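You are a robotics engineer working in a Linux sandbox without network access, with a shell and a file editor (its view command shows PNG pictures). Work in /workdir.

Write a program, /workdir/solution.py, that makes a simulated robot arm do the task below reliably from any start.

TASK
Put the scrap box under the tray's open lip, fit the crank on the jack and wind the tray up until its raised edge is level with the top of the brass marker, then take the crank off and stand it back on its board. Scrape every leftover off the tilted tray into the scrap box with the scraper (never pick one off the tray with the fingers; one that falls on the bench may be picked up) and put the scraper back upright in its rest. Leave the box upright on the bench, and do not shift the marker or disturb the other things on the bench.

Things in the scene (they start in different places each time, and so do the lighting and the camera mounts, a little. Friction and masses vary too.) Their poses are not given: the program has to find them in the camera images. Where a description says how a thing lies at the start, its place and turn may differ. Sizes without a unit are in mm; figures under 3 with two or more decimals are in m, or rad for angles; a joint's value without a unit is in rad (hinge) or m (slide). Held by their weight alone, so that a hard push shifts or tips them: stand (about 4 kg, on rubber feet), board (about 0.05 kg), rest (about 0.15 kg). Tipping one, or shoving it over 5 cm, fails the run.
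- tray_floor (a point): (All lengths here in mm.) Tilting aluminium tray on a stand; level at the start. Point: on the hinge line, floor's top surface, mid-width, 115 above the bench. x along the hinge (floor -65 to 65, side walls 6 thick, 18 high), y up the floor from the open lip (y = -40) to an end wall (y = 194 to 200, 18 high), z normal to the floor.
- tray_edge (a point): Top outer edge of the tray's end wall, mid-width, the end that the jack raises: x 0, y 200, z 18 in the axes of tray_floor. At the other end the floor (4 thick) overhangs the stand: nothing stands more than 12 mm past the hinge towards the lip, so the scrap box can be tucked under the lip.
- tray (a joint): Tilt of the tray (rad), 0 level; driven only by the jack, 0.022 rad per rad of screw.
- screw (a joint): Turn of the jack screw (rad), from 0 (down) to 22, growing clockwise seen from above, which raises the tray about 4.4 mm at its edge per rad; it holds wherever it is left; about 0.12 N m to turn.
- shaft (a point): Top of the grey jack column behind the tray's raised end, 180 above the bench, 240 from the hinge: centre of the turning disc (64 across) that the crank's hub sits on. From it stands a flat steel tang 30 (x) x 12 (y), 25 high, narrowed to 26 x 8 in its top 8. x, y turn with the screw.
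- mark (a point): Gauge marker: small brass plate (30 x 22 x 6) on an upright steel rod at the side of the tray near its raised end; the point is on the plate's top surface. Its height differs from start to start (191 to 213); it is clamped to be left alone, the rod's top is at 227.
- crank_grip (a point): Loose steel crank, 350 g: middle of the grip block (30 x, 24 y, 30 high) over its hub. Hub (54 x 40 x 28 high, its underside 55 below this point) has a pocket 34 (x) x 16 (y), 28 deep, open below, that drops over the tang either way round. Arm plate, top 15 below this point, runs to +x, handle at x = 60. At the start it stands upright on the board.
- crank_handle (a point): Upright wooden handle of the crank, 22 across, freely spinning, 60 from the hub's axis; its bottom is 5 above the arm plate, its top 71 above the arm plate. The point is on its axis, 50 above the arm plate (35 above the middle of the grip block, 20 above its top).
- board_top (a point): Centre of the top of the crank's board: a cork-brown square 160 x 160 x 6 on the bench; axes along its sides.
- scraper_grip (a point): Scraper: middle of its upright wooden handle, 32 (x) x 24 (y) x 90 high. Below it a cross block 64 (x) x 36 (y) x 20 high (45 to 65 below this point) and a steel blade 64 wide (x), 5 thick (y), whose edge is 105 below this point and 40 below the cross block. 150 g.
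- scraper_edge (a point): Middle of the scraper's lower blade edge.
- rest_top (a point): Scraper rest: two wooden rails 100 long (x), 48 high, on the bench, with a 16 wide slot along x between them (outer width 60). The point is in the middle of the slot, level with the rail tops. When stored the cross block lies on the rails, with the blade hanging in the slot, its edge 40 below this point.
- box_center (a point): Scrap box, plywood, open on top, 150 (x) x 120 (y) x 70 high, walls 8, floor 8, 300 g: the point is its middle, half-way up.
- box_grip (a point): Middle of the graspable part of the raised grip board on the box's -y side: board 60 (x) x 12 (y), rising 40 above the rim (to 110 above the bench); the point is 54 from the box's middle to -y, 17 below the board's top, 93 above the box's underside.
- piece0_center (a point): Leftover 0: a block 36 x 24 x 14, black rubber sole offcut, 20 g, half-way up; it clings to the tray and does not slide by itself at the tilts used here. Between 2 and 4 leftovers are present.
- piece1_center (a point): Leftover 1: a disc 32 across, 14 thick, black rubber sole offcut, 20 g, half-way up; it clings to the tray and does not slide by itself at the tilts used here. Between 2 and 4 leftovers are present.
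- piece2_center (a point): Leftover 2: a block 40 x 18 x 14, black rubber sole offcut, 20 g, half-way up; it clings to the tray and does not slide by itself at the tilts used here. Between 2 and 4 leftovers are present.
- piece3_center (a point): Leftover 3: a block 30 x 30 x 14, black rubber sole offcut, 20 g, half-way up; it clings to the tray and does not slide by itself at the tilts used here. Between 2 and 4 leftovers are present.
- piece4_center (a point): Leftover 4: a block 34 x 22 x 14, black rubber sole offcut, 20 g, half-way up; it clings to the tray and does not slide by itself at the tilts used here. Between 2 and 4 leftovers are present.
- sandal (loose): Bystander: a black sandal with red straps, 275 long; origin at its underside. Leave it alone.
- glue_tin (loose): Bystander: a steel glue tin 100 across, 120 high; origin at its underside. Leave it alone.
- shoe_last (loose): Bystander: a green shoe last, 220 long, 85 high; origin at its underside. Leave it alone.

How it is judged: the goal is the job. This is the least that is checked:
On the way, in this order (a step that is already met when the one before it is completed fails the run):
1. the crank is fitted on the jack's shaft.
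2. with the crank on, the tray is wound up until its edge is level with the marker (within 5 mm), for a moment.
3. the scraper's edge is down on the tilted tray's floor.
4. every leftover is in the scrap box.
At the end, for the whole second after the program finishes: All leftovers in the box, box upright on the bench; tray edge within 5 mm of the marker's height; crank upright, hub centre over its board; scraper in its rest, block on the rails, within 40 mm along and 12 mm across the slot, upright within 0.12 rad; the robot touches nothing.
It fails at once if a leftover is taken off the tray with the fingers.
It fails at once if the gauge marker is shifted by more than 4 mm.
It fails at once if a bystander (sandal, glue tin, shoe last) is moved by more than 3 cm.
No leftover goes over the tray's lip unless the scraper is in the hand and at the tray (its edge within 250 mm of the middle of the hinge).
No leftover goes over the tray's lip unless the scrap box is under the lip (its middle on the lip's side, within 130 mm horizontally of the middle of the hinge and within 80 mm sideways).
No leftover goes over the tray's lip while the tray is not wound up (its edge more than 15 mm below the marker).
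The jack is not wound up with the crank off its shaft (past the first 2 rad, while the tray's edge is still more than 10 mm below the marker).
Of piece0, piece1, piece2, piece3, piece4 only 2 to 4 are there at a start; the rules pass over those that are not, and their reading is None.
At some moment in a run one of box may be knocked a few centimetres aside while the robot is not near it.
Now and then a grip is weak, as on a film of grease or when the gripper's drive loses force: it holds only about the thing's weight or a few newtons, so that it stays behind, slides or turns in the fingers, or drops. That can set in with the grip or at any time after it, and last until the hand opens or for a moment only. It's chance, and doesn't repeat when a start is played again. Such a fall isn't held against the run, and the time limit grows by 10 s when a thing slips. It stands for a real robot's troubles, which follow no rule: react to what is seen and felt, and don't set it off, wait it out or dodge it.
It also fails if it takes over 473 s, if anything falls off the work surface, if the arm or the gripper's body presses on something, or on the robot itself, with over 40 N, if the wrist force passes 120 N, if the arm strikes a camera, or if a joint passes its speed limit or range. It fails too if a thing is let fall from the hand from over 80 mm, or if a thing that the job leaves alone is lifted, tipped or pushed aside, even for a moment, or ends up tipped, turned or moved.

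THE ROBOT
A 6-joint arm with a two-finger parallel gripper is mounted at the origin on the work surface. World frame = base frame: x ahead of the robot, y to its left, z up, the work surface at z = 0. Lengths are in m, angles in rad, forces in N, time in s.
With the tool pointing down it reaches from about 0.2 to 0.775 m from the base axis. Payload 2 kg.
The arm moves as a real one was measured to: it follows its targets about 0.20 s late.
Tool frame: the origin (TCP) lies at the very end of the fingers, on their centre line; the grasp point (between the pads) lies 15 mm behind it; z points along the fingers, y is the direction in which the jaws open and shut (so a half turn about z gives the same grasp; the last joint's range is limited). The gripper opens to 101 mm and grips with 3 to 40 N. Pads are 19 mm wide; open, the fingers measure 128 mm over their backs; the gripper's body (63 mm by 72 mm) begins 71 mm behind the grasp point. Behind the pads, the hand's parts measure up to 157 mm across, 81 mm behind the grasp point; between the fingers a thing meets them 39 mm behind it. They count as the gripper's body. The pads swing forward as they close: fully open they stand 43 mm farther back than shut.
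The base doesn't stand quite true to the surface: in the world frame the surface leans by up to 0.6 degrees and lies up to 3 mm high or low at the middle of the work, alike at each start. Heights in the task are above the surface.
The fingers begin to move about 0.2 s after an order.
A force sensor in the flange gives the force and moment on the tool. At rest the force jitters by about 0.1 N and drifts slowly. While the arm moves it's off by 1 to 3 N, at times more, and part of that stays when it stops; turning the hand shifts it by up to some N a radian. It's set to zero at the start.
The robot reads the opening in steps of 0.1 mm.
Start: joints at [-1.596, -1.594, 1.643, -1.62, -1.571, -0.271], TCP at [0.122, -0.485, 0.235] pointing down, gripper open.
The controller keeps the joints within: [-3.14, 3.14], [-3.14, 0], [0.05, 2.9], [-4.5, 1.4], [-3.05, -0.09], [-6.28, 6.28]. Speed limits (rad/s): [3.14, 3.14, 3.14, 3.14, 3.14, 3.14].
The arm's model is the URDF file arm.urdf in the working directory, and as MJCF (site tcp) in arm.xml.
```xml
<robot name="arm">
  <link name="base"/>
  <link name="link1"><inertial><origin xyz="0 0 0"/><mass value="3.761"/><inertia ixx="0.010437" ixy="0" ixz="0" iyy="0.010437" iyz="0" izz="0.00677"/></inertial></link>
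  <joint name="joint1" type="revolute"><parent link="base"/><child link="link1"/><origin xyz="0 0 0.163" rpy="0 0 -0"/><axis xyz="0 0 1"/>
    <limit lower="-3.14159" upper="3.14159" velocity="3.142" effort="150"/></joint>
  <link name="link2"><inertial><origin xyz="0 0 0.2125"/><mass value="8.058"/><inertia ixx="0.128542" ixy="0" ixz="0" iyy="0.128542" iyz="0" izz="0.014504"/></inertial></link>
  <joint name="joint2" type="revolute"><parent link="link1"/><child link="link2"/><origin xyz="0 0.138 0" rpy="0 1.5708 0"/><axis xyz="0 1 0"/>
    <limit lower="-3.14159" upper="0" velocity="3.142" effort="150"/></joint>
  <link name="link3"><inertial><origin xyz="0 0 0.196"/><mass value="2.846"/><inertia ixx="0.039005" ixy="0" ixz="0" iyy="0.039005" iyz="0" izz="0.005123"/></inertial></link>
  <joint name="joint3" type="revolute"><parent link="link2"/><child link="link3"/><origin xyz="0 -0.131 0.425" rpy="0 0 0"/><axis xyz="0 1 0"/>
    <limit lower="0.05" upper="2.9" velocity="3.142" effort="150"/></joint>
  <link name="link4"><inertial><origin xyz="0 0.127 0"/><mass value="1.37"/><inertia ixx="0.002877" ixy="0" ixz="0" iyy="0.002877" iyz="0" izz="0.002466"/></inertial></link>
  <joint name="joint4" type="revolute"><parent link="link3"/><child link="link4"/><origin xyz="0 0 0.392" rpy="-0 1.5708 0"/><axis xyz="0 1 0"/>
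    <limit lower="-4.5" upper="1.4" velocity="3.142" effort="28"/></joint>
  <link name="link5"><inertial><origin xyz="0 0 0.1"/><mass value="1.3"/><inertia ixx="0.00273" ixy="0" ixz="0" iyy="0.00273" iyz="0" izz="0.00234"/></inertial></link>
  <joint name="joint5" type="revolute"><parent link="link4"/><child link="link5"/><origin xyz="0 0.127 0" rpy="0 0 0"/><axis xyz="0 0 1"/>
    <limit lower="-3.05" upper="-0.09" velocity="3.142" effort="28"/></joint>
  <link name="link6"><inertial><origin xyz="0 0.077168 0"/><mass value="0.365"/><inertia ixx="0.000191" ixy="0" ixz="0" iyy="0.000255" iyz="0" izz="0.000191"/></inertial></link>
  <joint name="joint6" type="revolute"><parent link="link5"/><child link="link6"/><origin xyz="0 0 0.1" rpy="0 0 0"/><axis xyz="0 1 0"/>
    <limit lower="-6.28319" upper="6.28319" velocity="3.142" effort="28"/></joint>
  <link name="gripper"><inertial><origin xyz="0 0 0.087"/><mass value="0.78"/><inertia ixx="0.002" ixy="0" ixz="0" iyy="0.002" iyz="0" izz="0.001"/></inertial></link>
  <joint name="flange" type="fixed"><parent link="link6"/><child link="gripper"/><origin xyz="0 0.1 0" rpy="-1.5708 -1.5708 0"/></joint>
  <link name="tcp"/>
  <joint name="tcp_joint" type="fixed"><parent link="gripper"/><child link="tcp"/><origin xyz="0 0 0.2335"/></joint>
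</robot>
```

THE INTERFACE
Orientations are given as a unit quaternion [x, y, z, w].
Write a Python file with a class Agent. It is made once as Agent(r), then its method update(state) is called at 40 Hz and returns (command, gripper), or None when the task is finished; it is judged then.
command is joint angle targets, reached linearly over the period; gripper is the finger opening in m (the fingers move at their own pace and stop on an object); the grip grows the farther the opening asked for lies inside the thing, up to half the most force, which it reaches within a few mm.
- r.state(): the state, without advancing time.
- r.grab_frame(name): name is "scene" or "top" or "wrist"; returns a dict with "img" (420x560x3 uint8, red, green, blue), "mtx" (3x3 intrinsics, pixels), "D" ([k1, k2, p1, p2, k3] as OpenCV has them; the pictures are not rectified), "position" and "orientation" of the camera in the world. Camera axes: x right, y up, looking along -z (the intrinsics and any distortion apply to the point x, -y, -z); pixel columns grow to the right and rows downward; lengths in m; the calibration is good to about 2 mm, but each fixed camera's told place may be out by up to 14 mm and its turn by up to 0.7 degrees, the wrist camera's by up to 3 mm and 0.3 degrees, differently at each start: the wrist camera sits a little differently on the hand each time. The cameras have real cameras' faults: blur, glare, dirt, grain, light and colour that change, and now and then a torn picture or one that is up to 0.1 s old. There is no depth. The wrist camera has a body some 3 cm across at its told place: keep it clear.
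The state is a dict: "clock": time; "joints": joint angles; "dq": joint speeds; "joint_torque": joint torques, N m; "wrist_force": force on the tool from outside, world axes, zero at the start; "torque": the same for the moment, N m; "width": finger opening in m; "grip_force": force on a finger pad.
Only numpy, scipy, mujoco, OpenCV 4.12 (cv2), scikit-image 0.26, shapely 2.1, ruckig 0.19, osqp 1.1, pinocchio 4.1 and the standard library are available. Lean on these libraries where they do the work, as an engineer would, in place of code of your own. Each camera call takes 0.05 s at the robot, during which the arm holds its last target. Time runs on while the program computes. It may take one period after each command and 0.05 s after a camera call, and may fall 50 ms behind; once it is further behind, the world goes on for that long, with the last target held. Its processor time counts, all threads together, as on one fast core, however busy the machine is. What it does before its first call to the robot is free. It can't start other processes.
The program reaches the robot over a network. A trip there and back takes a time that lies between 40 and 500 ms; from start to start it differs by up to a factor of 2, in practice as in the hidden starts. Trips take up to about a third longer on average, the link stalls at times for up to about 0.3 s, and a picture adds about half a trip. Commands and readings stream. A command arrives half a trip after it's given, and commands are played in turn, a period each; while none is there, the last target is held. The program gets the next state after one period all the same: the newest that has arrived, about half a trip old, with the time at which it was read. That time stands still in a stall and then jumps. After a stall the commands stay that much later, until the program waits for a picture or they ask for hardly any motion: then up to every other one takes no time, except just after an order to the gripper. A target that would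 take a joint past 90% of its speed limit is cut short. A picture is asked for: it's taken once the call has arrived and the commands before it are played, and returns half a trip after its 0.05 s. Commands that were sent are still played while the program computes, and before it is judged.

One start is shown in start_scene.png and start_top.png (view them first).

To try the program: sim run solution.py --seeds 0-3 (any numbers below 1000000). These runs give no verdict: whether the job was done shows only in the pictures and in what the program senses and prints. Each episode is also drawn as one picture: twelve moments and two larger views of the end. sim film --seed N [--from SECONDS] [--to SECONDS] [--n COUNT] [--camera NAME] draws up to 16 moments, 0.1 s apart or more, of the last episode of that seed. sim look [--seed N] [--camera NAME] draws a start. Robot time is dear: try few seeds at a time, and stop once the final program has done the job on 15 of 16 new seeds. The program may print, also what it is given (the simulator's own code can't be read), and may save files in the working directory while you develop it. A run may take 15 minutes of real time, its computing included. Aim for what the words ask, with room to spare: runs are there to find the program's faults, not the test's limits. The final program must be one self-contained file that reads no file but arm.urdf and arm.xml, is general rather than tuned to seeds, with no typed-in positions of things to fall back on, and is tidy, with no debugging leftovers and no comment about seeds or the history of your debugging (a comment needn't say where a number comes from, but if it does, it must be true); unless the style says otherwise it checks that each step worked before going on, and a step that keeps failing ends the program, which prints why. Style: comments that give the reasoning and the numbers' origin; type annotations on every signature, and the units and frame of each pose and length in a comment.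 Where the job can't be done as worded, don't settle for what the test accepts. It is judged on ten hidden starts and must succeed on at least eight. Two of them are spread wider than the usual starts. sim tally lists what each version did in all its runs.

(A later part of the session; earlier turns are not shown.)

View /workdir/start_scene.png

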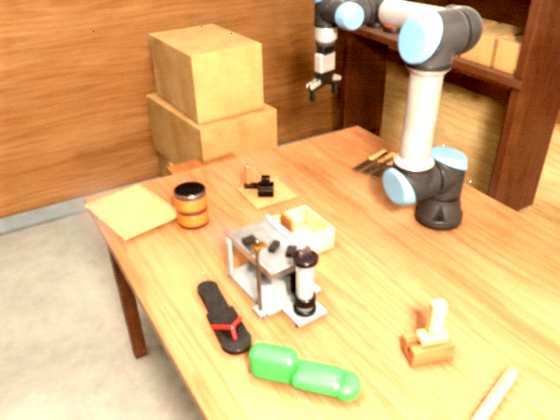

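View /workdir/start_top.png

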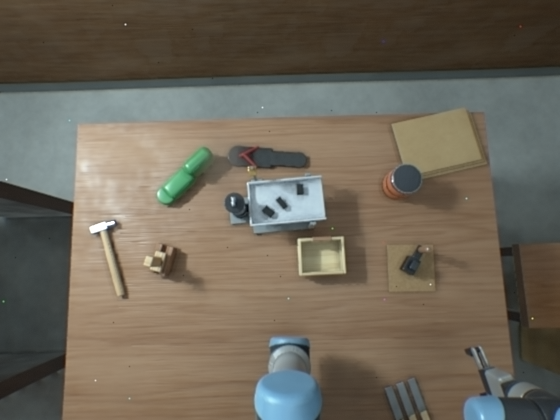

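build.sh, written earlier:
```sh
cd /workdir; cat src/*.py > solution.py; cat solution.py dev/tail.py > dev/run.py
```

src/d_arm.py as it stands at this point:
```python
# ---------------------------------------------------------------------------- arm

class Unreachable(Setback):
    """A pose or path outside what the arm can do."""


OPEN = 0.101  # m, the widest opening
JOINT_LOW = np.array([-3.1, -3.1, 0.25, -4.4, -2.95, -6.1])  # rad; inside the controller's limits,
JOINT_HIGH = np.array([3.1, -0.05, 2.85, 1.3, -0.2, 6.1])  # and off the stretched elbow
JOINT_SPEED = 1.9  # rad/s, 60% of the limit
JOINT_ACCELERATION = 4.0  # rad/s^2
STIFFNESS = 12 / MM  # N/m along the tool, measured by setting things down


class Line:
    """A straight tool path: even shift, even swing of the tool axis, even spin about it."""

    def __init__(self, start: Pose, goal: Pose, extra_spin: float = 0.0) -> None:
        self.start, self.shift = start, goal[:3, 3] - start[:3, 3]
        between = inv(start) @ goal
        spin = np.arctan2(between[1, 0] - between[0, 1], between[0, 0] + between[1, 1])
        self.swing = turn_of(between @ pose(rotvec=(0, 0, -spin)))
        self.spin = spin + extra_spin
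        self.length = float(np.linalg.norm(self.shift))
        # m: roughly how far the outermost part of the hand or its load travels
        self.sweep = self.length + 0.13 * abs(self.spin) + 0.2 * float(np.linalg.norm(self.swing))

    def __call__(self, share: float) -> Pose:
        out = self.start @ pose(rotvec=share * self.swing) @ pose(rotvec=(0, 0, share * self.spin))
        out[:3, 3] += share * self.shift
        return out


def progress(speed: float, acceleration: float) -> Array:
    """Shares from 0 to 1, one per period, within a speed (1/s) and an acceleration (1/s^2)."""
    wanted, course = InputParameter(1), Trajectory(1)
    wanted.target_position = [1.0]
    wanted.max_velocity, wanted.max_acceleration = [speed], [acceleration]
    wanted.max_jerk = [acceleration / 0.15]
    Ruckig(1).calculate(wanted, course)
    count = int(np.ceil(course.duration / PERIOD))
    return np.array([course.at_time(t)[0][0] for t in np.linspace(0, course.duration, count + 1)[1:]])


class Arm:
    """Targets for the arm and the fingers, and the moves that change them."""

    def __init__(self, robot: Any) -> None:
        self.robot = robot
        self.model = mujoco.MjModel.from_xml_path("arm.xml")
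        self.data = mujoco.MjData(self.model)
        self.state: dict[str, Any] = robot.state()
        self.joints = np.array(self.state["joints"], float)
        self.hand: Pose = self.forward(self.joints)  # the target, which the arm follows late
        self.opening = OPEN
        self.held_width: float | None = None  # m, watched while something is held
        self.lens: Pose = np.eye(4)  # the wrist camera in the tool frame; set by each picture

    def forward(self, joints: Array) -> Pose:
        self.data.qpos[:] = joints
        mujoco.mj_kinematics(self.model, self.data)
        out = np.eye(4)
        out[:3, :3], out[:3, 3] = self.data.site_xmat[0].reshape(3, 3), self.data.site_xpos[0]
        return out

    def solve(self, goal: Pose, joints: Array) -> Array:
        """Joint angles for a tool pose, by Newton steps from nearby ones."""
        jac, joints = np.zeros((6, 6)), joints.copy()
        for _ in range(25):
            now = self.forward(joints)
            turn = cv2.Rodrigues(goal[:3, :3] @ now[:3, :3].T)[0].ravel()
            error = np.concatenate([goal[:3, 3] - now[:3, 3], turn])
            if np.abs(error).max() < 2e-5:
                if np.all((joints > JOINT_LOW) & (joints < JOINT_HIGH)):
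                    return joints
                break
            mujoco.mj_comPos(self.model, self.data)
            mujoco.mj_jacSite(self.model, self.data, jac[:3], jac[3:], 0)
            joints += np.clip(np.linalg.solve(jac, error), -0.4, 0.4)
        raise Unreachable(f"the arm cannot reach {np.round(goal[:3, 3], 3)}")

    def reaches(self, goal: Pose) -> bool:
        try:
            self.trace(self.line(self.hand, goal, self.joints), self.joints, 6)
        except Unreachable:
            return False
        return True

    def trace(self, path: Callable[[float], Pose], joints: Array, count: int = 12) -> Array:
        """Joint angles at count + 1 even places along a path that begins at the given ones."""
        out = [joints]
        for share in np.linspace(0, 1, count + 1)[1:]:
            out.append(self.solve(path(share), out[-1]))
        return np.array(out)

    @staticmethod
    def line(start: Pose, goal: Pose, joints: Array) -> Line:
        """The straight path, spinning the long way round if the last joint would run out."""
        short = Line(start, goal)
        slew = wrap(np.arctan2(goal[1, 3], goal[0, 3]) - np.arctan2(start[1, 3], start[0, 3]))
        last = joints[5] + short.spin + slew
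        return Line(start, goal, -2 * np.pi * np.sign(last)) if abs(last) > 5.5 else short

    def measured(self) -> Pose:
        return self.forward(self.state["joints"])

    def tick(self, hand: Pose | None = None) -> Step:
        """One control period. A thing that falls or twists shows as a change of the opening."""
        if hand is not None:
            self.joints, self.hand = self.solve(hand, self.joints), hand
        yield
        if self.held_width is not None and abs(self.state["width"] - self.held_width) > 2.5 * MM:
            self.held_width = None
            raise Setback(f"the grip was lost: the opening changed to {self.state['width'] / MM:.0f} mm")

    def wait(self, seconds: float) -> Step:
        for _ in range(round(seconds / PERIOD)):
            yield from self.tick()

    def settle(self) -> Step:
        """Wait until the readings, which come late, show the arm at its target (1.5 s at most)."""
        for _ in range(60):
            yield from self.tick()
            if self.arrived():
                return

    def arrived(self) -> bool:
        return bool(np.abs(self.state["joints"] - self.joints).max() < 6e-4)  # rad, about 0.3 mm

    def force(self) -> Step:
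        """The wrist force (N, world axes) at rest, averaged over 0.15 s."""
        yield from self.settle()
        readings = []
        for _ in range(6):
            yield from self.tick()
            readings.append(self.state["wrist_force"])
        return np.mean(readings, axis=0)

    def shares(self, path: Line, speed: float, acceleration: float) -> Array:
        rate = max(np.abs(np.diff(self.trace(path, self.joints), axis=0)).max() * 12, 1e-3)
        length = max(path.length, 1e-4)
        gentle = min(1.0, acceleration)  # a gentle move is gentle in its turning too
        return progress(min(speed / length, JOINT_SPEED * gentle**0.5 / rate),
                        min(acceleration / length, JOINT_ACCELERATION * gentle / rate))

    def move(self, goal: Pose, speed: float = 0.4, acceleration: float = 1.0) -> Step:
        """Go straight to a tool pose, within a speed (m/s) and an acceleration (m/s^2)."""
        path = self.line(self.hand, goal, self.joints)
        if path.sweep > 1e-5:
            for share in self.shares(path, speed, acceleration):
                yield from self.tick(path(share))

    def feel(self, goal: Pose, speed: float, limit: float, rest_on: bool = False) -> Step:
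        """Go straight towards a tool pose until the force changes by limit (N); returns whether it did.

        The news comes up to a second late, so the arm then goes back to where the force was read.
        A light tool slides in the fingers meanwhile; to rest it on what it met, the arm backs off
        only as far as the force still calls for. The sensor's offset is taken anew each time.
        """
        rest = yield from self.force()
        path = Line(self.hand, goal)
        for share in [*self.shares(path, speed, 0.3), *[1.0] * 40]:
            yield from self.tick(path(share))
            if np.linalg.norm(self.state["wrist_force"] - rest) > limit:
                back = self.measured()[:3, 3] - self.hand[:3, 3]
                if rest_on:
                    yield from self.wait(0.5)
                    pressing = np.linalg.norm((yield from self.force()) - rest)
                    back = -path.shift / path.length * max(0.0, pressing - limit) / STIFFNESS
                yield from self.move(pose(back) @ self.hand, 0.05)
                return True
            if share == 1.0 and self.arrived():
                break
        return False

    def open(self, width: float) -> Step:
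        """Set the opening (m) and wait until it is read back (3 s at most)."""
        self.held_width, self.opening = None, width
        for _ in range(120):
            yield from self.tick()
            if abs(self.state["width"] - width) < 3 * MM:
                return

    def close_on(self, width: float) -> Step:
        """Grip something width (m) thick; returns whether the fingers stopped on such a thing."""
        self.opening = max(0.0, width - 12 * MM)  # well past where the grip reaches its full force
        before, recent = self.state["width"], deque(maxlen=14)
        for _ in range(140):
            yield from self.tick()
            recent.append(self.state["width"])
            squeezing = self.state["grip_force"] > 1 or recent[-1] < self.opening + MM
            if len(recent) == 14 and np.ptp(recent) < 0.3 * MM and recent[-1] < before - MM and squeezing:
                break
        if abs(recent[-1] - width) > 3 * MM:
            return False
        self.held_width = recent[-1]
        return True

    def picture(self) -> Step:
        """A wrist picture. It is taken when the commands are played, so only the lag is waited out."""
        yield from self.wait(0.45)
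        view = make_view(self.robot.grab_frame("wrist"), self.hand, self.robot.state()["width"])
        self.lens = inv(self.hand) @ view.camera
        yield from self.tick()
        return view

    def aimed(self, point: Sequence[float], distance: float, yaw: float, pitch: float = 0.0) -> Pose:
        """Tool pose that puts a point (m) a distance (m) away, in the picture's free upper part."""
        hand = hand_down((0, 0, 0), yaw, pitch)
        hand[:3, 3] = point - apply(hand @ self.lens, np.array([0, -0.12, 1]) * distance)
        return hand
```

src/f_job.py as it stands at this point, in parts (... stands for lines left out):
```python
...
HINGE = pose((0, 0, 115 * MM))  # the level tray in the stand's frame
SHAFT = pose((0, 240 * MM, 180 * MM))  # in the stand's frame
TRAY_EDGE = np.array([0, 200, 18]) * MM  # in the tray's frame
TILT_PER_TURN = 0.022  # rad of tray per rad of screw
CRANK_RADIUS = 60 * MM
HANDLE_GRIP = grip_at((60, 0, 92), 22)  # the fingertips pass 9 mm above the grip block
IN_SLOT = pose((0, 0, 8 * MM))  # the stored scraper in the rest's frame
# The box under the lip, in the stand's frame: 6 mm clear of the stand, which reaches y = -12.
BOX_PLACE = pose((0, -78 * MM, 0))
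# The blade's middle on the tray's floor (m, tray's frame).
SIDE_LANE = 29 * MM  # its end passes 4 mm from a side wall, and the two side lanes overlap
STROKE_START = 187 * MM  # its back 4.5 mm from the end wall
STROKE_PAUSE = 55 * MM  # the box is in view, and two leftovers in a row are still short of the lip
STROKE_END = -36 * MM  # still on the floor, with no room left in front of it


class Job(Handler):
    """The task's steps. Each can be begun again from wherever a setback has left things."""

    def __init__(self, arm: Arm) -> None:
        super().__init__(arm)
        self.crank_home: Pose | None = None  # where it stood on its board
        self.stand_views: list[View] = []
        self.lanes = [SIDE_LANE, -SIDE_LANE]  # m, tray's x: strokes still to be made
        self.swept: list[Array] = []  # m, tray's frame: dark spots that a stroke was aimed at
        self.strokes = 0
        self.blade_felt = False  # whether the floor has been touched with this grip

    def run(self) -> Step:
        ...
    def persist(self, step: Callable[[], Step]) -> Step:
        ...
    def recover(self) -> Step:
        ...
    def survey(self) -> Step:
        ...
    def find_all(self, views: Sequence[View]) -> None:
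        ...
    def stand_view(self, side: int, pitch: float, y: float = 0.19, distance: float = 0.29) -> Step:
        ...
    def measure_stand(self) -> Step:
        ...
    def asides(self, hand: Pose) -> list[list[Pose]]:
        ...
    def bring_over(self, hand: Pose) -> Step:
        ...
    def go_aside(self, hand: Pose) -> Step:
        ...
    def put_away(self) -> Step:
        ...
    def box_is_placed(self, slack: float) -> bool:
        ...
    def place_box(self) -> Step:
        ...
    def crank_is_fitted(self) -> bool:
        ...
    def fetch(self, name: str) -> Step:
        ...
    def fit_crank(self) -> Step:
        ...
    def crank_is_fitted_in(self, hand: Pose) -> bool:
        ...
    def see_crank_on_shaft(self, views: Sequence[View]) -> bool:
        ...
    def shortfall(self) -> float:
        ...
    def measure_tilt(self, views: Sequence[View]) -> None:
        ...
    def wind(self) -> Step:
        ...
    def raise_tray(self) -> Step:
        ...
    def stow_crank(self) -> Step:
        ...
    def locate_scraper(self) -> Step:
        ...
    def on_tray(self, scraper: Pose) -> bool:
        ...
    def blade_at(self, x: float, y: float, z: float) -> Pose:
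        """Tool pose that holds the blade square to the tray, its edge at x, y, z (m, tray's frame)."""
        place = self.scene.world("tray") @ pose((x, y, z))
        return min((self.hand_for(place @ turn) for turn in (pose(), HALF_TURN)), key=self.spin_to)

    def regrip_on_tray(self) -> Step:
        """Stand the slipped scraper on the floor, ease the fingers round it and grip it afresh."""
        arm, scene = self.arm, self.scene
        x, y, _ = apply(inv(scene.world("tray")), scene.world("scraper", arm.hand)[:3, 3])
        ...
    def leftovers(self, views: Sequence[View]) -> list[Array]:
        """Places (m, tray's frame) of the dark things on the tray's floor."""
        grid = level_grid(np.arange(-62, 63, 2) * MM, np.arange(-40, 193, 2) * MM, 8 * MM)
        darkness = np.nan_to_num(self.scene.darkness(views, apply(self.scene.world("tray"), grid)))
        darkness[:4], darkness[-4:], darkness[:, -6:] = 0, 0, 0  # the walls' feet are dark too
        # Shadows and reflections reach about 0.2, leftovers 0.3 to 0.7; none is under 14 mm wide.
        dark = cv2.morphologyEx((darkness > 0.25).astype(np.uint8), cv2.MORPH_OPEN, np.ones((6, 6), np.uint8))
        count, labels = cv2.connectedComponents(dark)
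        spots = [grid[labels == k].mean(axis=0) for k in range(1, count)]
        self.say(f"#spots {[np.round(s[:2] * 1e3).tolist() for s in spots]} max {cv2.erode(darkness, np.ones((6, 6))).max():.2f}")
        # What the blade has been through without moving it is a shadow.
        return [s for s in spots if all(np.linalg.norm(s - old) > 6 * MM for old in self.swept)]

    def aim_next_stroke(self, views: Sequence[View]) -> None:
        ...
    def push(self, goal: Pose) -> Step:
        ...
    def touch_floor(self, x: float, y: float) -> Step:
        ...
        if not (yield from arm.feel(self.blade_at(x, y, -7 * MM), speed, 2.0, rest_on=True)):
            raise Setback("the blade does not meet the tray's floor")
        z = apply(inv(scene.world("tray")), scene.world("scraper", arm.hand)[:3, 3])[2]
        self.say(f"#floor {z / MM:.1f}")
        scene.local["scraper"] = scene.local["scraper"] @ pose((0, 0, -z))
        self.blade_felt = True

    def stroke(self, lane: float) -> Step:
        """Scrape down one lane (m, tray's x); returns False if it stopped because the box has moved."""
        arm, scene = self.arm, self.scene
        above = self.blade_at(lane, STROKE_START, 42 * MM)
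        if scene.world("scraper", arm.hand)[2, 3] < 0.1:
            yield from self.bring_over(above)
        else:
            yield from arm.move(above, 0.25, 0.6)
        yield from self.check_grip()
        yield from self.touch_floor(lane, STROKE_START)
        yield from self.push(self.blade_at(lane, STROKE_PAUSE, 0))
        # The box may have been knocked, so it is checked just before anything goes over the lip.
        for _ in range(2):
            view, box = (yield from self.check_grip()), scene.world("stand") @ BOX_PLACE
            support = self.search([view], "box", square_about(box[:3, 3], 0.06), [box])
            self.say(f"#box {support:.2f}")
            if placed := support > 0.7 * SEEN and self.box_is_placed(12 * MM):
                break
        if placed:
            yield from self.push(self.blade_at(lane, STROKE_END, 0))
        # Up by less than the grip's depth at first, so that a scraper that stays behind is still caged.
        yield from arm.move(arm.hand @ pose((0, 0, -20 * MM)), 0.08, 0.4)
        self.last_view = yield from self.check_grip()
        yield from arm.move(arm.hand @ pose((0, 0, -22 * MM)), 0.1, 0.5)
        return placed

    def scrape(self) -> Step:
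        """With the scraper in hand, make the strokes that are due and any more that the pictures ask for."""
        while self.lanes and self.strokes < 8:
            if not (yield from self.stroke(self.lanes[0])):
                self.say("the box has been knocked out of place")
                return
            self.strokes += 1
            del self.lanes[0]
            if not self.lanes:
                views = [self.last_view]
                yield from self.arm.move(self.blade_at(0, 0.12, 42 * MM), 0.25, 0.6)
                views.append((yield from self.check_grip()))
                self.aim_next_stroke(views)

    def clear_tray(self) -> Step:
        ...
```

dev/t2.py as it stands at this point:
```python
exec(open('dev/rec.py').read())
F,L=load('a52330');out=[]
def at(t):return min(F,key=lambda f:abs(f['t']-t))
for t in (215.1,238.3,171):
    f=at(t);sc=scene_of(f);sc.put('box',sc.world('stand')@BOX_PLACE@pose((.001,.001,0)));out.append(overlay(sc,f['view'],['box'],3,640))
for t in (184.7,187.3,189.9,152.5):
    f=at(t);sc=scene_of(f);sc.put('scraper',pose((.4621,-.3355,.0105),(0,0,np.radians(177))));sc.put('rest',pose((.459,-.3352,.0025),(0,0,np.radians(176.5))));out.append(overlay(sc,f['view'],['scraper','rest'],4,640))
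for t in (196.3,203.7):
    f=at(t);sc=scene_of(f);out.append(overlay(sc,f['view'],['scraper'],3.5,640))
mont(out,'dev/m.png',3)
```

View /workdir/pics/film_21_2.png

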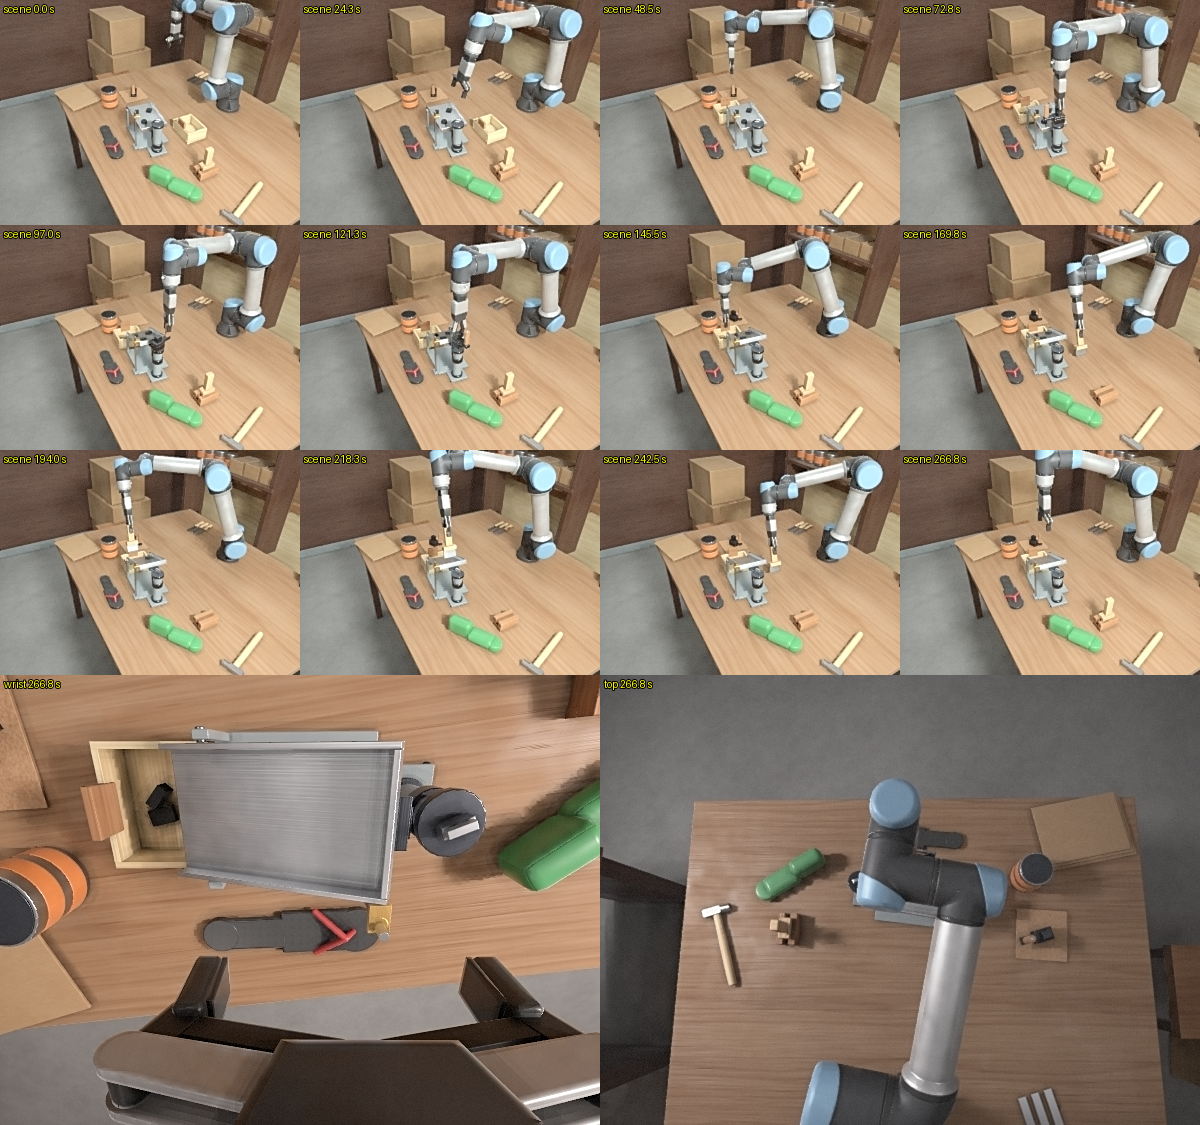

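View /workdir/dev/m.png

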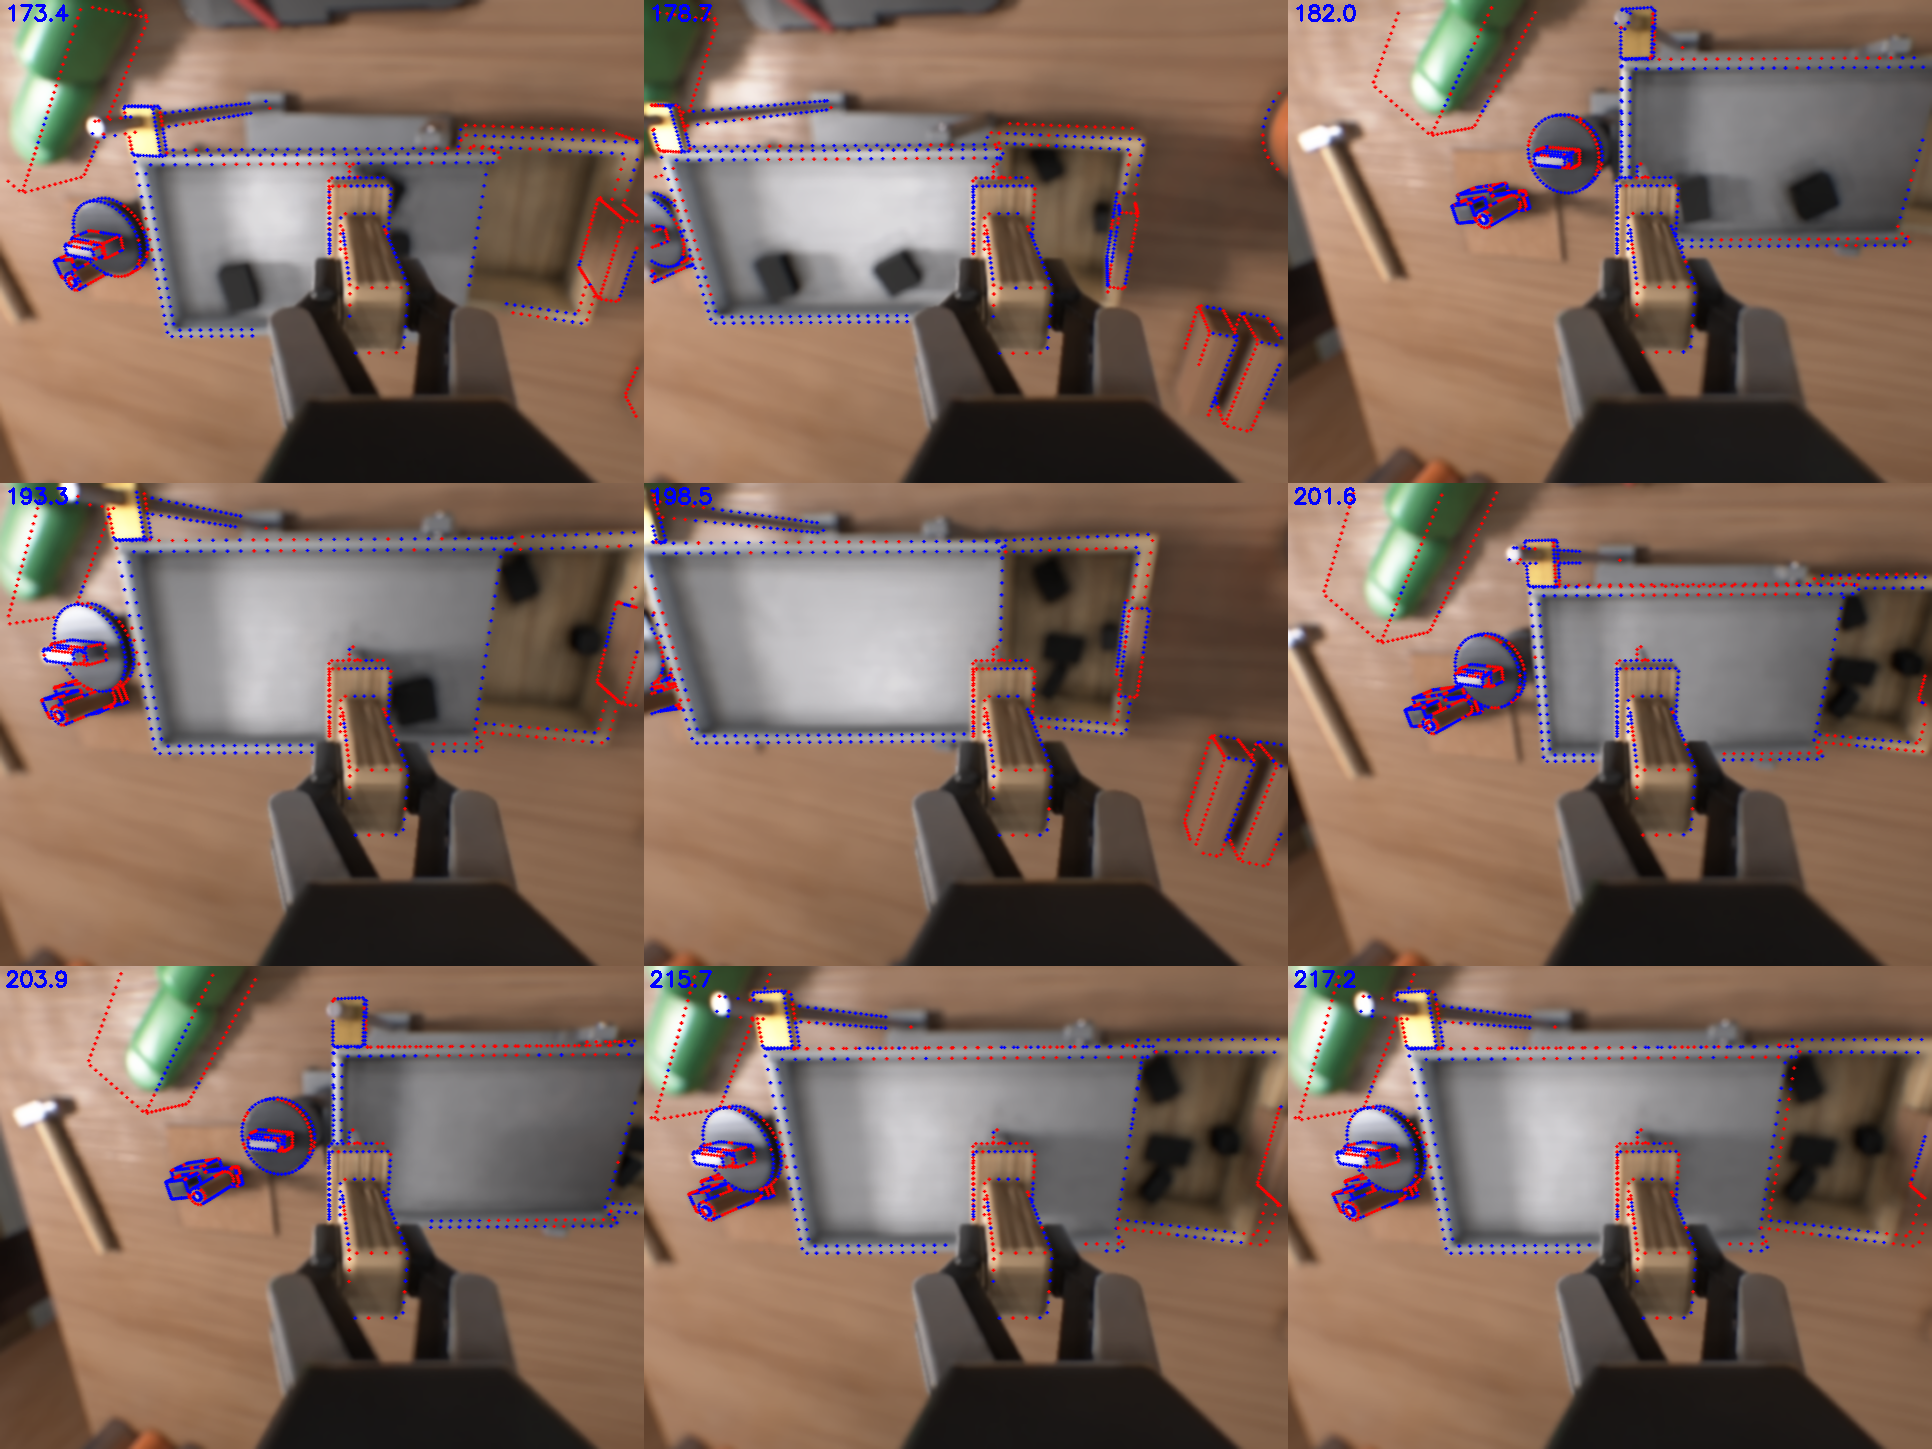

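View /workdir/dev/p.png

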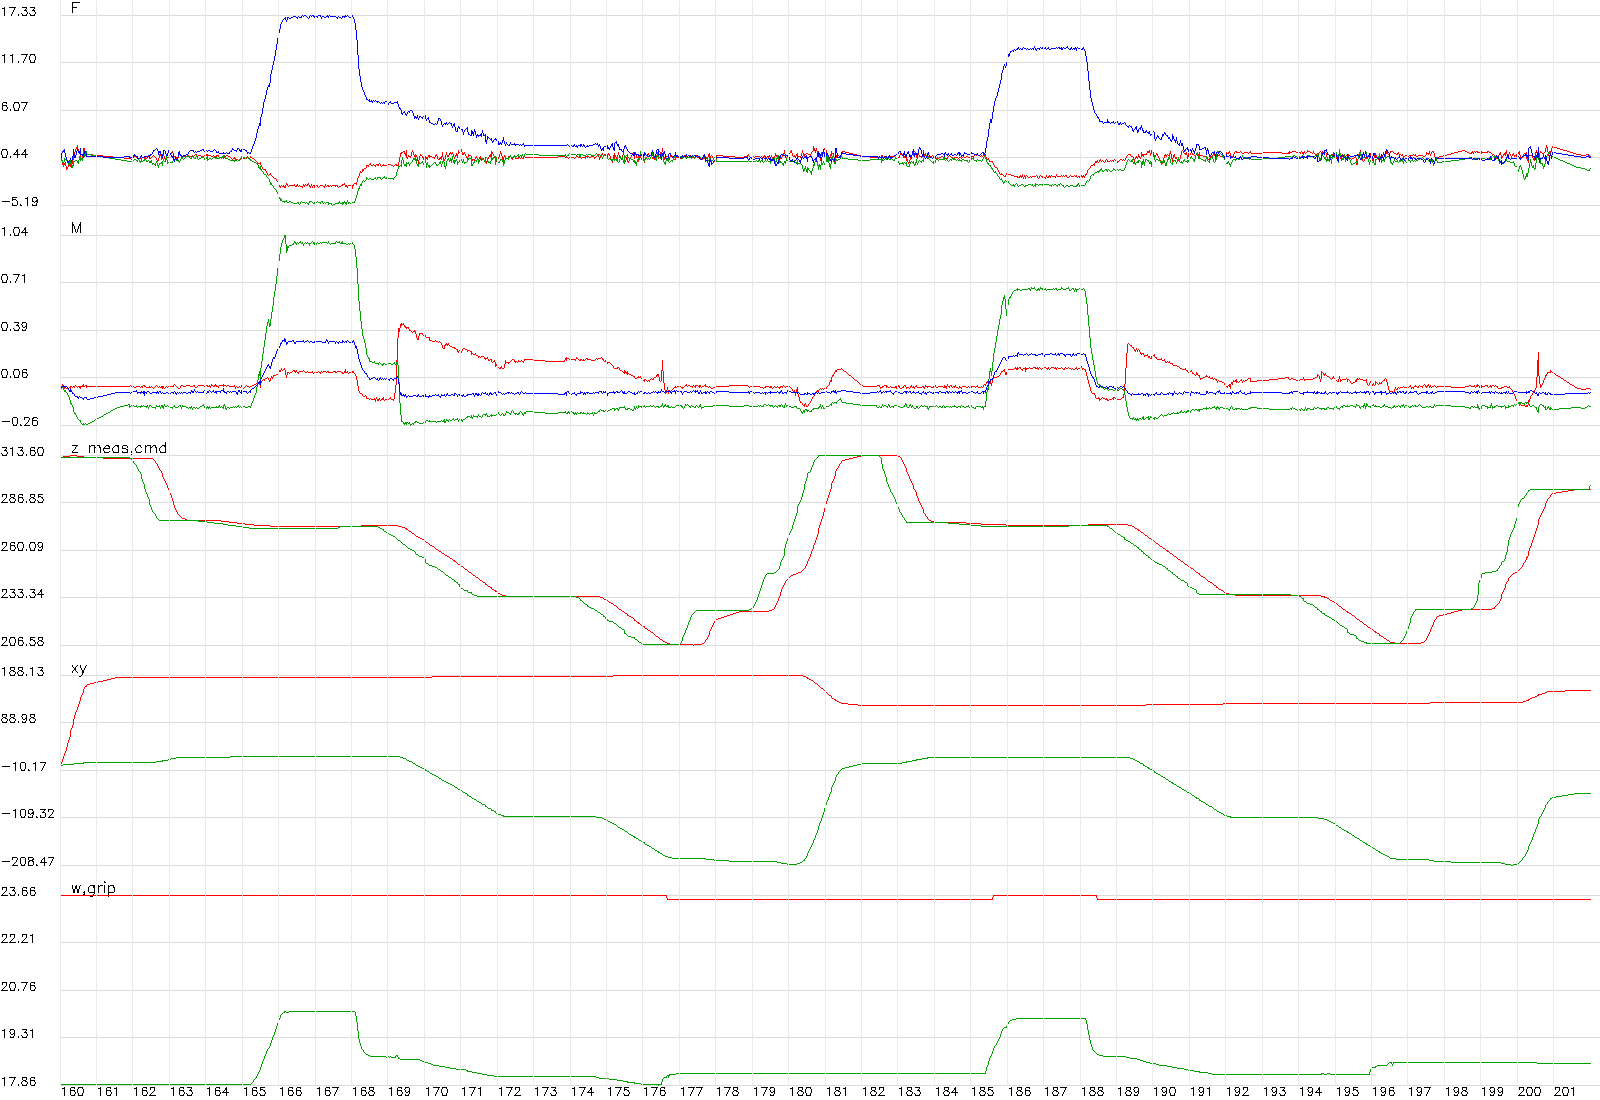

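```bash
cd /workdir; python - <<'E'
p='src/d_arm.py';s=open(p).read()
s=s.replace("STIFFNESS = 12 / MM  # N/m along the tool, measured by setting things down","STIFFNESS = 9 / MM  # N/m, measured with the blade on the tray")
open(p,'w').write(s)
p='src/f_job.py';s=open(p).read()
s=s.replace("STROKE_PAUSE = 55 * MM","STROKE_PAUSE = 42 * MM")
s=s.replace("np.arange(-40, 193, 2) * MM, 8 * MM)","np.arange(-36, 193, 2) * MM, MM)")
a=s.index("        for _ in range(2):\n            view, box =");b=s.index("        # Up by less")
s=s[:a]+'''        placed = (self.box_has_stayed((yield from self.check_grip()))
                  or self.box_has_stayed((yield from self.check_grip())))
        if placed:
            yield from self.push(self.blade_at(lane, STROKE_END, 0))
'''+s[b:]
s=s.replace('''    def stroke(self''','''    def box_has_stayed(self, view: View) -> bool:
        """Whether a picture from mid-stroke leaves the box where it was put.

        It shows only part of the box, so another place must fit clearly better to count.
        """
        scene, box = self.scene, self.scene.world("box")
        there = scene.choose([view], [{"box": box}], {"box": (0.002, 0.002, 0, 0, 0, 0.02)})
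        elsewhere = self.search([view], "box", square_about(box[:3, 3], 0.06), [box])
        self.say(f"#box {there:.2f} {elsewhere:.2f}")
        if self.box_is_placed(12 * MM) or elsewhere < self.alarm_ratio * there:
            scene.put("box", box)
            return True
        self.last_ratio = elsewhere / there
        return False

    def stroke(self''')
s=s.replace('''        self.strokes = 0
''','''        self.strokes = 0
        self.alarm_ratio = 1.3  # how much better another place must fit for the box to count as knocked
''')
s=s.replace('''                self.say("the box has been knocked out of place")
''','''                self.say("the box seems to have been knocked out of place")
                self.alarm_ratio *= 1.4  # if a close look shows it was not, do not stop for the same again
''').replace("        self.last_ratio = elsewhere / there\n","")
s=s.replace('''        """Tool pose that holds the blade square to the tray, its edge at x, y, z (m, tray's frame)."""
        place = self.scene.world("tray") @ pose((x, y, z))
        return min((self.hand_for(place @ turn) for turn in (pose(), HALF_TURN)), key=self.spin_to)
''','''        """Tool pose that holds the blade square to the tray, its edge at x, y, z (m, tray's frame).

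        The camera is put on the tray's -x side: it sits off centre, and sees more of the box from there.
        """
        place = self.scene.world("tray") @ pose((x, y, z))
        hands = [self.hand_for(place @ turn) for turn in (pose(), HALF_TURN)]
        return min(hands, key=lambda hand: hand[:3, 0] @ place[:3, 0])
''')
open(p,'w').write(s)
E
sh dev/build.sh; cat > dev/t2.py <<'E'
exec(open('dev/rec.py').read())
class A: state={'clock':0}
for k in ('5891d5','27491b'):
  F,L=load(k)
  j=Job(A());j.gripped={'box'}
  for i,f in enumerate(F):
    A.state['clock']=f['t']
    if f['parent'].get('scraper')=='hand' and f['t']<242:
        j.scene=scene_of(f);e=apply(inv(j.scene.world('tray')),j.scene.world('scraper',f['hand'])[:3,3])
        if abs(e[0])<.04:j.leftovers([f['view']])
        if abs(e[1]-.055)<.002 and e[2]<.003:
            j.scene.put('box',j.scene.world('stand')@BOX_PLACE);print(j.box_has_stayed(f['view']))
            j.scene.put('box',j.scene.world('stand')@BOX_PLACE@pose((.03,.0,0)));print('shifted',j.scene.choose([f['view']], [{"box": j.scene.world('box')}], {"box": (0.002, 0.002, 0, 0, 0, 0.02)}))
            j.scene.put('box',j.scene.world('stand')@BOX_PLACE@pose((0,.03,0)));print('shifted',j.scene.choose([f['view']], [{"box": j.scene.world('box')}], {"box": (0.002, 0.002, 0, 0, 0, 0.02)}))
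E
python dev/t2.py
cat > dev/spill.py <<'E'


def _run(self):
    for step in (self.survey, self.measure_stand):
        yield from self.persist(step)
    arm = self.arm
    for name, rv in SPILLS:
        yield from self.persist(lambda: self.fetch(name))
        yield from arm.move(raised(arm.hand, .06), .1, .4)
        w = self.scene.world(name, arm.hand)
        spot = pose((.40, np.sign(w[1, 3]) * .22 if abs(self.scene.world('box')[1, 3]) < .03 else -np.sign(self.scene.world('box')[1, 3]) * .15, 0.05), (0, 0, yaw_of(w))) @ pose(rotvec=rv)
        yield from self.go(self.hand_for(spot))
        yield from arm.settle()
        keep = arm.opening; arm.held_width = None; arm.opening = .07
        yield from arm.wait(1.0)
        arm.opening = keep; self.say('SPILLED ' + name)
        yield from arm.wait(0.5)
        def again():
            yield from self.recover()
            yield from self.fetch(name)
            yield from arm.move(raised(arm.hand, .06), .1, .4)
            yield from self.put_away()
        yield from self.persist(again)
Job.run = _run
E
(cat dev/run.py dev/spill.py; echo "SPILLS=[('crank',(0.8,0,0)),('scraper',(0.5,0,0)),('crank',(0,0.8,0))]") > dev/spill_a.py
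(cat dev/run.py dev/spill.py; echo "SPILLS=[('scraper',(0,0.6,0)),('crank',(0,-0.9,0)),('scraper',(-0.3,0.2,0))]") > dev/spill_b.py
sim run dev/spill_a.py --seeds 4 > dev/log_a.txt & sim run dev/spill_b.py --seeds 5 > dev/log_b.txt; wait; cut -c1-170 dev/log_a.txt dev/log_b.txt
```

```text
[161.6 s] #spots [[-32.0, 38.0], [5.0, 86.0], [36.0, 34.0]] max 0.75
[173.4 s] #spots [[-31.0, 146.0]] max 0.61
[173.4 s] #box 0.25 0.24
[173.4 s] #box off [ 0.44  0.61  0.01  0.44 -0.26 -0.78]
True
shifted 0.07272917714266909
shifted 0.18740774597323667
[178.7 s] #spots [[-33.0, 146.0], [-31.0, 44.0]] max 0.62
[182.0 s] #spots [[-31.0, 41.0], [-34.0, 139.0]] max 0.72
[193.3 s] #spots [[-36.0, 11.0]] max 0.69
[193.3 s] #box 0.27 0.27
[193.3 s] #box off [-0.27  1.1   0.01  0.43 -0.27  1.05]
True
shifted 0.11055059590897104
shifted 0.17836165041339694
[198.5 s] #spots [] max 0.13
[201.6 s] #spots [] max 0.12
[203.9 s] #spots [] max 0.12
[215.7 s] #spots [] max 0.07
[215.7 s] #box 0.31 0.33
[215.7 s] #box off [  0.22 -14.08  -0.11   0.44  -0.27  -0.27]
True
shifted 0.1336911311856992
shifted 0.18390460186764024
[217.2 s] #spots [] max 0.07
[217.2 s] #box 0.30 0.32
[217.2 s] #box off [  0.15 -20.26  -0.15   0.44  -0.27  -0.48]
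True
shifted 0.13144476429156832
shifted 0.18578207936439445
[219.3 s] #spots [] max 0.16
[173.3 s] #spots [[-31.0, 42.0], [33.0, 133.0], [39.0, 36.0]] max 0.49
[186.9 s] #spots [[-30.0, 42.0], [39.0, 11.0]] max 0.58
[186.9 s] #box 0.47 0.47
[186.9 s] #box off [ 1.18  0.64  0.01  0.47 -0.27 -0.18]
True
shifted 0.12641995126708924
shifted 0.2807365412254454
[192.4 s] #spots [[-32.0, 40.0]] max 0.29
[195.9 s] #spots [[-30.0, 42.0]] max 0.50
[207.7 s] #spots [[-31.0, 27.0]] max 0.52
[207.7 s] #box 0.46 0.44
[207.7 s] #box off [ 0.87  0.36  0.01  0.47 -0.27 -0.08]
True
shifted 0.16258469497757302
shifted 0.29537355272388244
[212.9 s] #spots [] max 0.07
[216.2 s] #spots [] max 0.10
[218.6 s] #spots [] max 0.11
[230.4 s] #spots [] max 0.15
[230.4 s] #box 0.46 0.45
[230.4 s] #box off [ 0.99  0.13  0.01  0.47 -0.27 -0.26]
True
shifted 0.1641383351288127
shifted 0.30821253321374853
[235.7 s] #spots [] max 0.08
[239.1 s] #spots [] max 0.10
seed 4: ran (210.43 s, 36.69 s of it while the program computed)
  peaks (forces smoothed over 0.04 s; joint_speed as a share of its limit): {'wrist_N': 31.28, 'joint_speed': 0.6}
  printed:
    REC dev/rec/ad0872.pkl
    [ 10.6 s] #stand 0.48 [601.2, -130.0, -3.1, 0.0, 0.0, -6.9]
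    [ 10.6 s] #box 0.43 [415.8, 22.0, -0.2, 0.0, 0.0, 87.1]
    [ 10.6 s] #tin 0.47 [697.5, -386.3, -2.2, -0.0, -0.0, -96.0]
    [ 10.6 s] #crank 0.53 [405.5, 357.9, -0.3, 0.0, 0.0, 162.4]
    [ 10.6 s] #rest 0.45 [445.1, -332.0, -3.5, 0.0, 0.0, -2.3]
    [ 28.4 s] #stand 0.57 [600.2, -131.2, 0.6, -0.5, 0.3, -7.2] mount [-1.0, 0.9, -3.5, -0.0, 0.1, 0.5] tang 0.47 [0.0, 240.0, 180.0, 0.0, 0.0, 0.2] marker 0.57 [86.5, 17
    [ 28.4 s] the marker is 204.4 mm high
    [ 34.9 s] #located crank 0.58 [408.1, 359.0, 5.2, 0.0, 0.0, 160.6] moved [-2.1, -1.9, 5.5, 0.0, 0.0, -1.8]
    [ 43.0 s] SPILLED crank
    [ 44.3 s] the crank has left the fingers
    [ 51.3 s] #hunt crank 0.57 [402.6, 212.7, 1.3, -5.3, 6.6, 160.3]
    [ 62.0 s] #located crank 0.59 [401.5, 216.6, -0.0, 0.6, 1.1, 161.5] moved [2.4, -3.4, -0.9, -3.2, -4.7, 1.1]
    [ 70.8 s] #in hand crank 0.52 [0.4, 0.1, -2.1, -0.0, -0.6, -0.0] alt 0.52 [0.4, 0.1, -2.1, -0.0, -0.6, -0.0]
    [ 74.7 s] #set down True at 1.0
    [ 83.3 s] #located scraper 0.50 [440.0, -331.8, 11.2, 0.0, 0.0, -3.5] moved [-1.6, 0.2, 6.7, 0.0, 0.0, -0.2]
    [ 83.3 s] #rest 0.43 [-0.8, 0.0, 6.7, 0.0, 0.0, 0.3]
    [ 83.3 s] #scraper in rest [-4.2, 0.0, 0.0, 0.0, 0.0, -1.4]
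    [ 91.4 s] SPILLED scraper
    [ 92.7 s] the scraper has left the fingers
    [ 98.6 s] #hunt scraper 0.70 [374.6, -194.3, 20.2, 85.3, 36.2, 42.1]
    [111.9 s] #located scraper 0.58 [374.5, -194.9, 25.3, 88.2, 40.2, 37.9] moved [-0.2, 5.1, 0.3, 4.6, -0.6, -3.5]
    [111.9 s] #scraper in rest [-74.7, 134.4, 14.1, 87.7, 41.9, 39.4]
    [111.9 s] setback: the scraper lies where the fingers cannot get at it
    [119.4 s] #located scraper 0.15 [394.9, -220.3, 10.5, -0.0, -0.0, -149.1] moved [-6.2, -12.2, 33.1, -19.5, 121.9, 112.5]
    [124.1 s] #hunt scraper 0.68 [374.3, -194.4, 20.8, 85.5, 37.3, 41.3]
    [135.5 s] #located scraper 0.59 [374.3, -195.0, 25.1, 87.8, 40.6, 37.5] moved [-0.2, 4.4, 0.4, 3.7, -0.6, -3.1]
    [135.5 s] #scraper in rest [-74.9, 134.3, 13.9, 87.2, 42.2, 39.1]
    [135.5 s] setback: the scraper lies where the fingers cannot get at it
    [142.6 s] #located scraper 0.16 [393.9, -215.0, 10.5, 0.0, 0.0, 53.6] moved [-2.5, -12.5, 28.9, -94.3, 3.3, 3.1]
    [148.3 s] #hunt scraper 0.68 [374.4, -194.4, 20.8, 86.2, 37.2, 41.4]
    [162.0 s] #located scraper 0.58 [374.4, -194.9, 25.1, -45.9, 101.3, -94.3] moved [-0.1, 4.3, 0.3, -0.6, -3.8, 177.7]
    [162.0 s] #scraper in rest [-74.8, 134.4, 13.9, -47.5, 99.9, -92.9]
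    [162.0 s] setback: the scraper lies where the fingers cannot get at it
    [169.1 s] #located scraper 0.15 [395.1, -219.6, 10.5, -0.0, -0.0, -149.4] moved [5.8, 12.5, 32.6, 92.9, 14.8, -15.6]
    [173.7 s] #hunt scraper 0.68 [374.4, -194.3, 20.4, -42.9, 98.8, -94.7]
    [185.0 s] #located scraper 0.57 [374.5, -194.8, 24.9, -46.1, 101.8, -94.2] moved [0.0, -4.6, 0.3, -3.0, 0.5, -2.2]
    [185.0 s] #scraper in rest [-74.7, 134.5, 13.8, -47.6, 100.4, -92.9]
    [185.0 s] setback: the scraper lies where the fingers cannot get at it
    [192.0 s] #located scraper 0.15 [395.0, -220.4, 10.5, 0.0, 0.0, 29.1] moved [6.4, 12.1, 33.1, 20.8, -120.2, 111.8]
    [196.8 s] #hunt scraper 0.68 [374.3, -194.4, 21.2, 86.4, 37.3, 41.5]
    [207.6 s] #located scraper 0.58 [374.4, -194.9, 24.9, 88.0, 40.1, 38.0] moved [-0.1, 3.7, 0.3, 2.9, -0.7, -2.9]
    [207.6 s] #scraper in rest [-74.8, 134.4, 13.8, 87.5, 41.8, 39.6]
    [207.6 s] setback: the scraper lies where the fingers cannot get at it
    [207.6 s] stopped: 'again' went wrong five times
seed 4 drawn, picture: /workdir/pics/film_22_4.png
1 run
seed 5: stopped at 72.00 s: the arm or the gripper's body pressed on something with over 40 N (72.0 s, 13.08 s of it while the program computed)
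  peaks (forces smoothed over 0.04 s; joint_speed as a share of its limit): {'wrist_N': 52.98, 'joint_speed': 0.6}
  printed:
    REC dev/rec/0fa5f9.pkl
    [ 10.8 s] #stand 0.55 [605.5, -62.9, -2.7, 0.0, 0.0, -3.3]
    [ 10.8 s] #box 0.53 [423.4, 76.3, 0.3, 0.0, 0.0, 95.9]
    [ 10.8 s] #tin 0.53 [693.1, -392.5, -1.9, 0.0, 0.0, 132.1]
    [ 10.8 s] #crank 0.51 [472.9, 392.9, 2.8, 0.0, 0.0, -11.0]
    [ 10.8 s] #rest 0.46 [494.5, -397.5, -1.5, 0.0, 0.0, 178.7]
    [ 29.2 s] #stand 0.59 [605.9, -64.9, 0.5, -0.4, 0.4, -3.7] mount [-1.5, 2.2, -1.9, -0.0, 0.0, 0.3] tang 0.47 [0.0, 240.0, 180.0, 0.0, 0.0, 0.1] marker 0.58 [86.5, 174
    [ 29.2 s] the marker is 192.7 mm high
    [ 35.5 s] #located scraper 0.44 [499.6, -401.2, 11.6, 0.0, 0.0, 178.2] moved [-1.1, 2.0, 5.1, 0.0, 0.0, -0.1]
    [ 35.5 s] #rest 0.43 [-1.2, 2.5, 5.1, 0.0, 0.0, -0.6]
    [ 35.5 s] #scraper in rest [-4.0, 1.1, -0.0, 0.0, 0.0, 0.0]
    [ 44.5 s] SPILLED scraper
    [ 45.8 s] the scraper has left the fingers
    [ 54.8 s] #hunt scraper 0.57 [337.6, -140.9, 42.8, 133.7, 4.0, -118.7]
    [ 68.2 s] #located scraper 0.62 [338.0, -141.4, 42.6, 134.6, 1.7, -116.4] moved [0.3, 0.5, -0.4, 0.3, 1.4, 1.7]
    [ 68.2 s] #scraper in rest [165.9, -253.4, 30.9, -2.8, 98.2, 3.7]
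seed 5 drawn, picture: /workdir/pics/film_23_5.png
1 run
```

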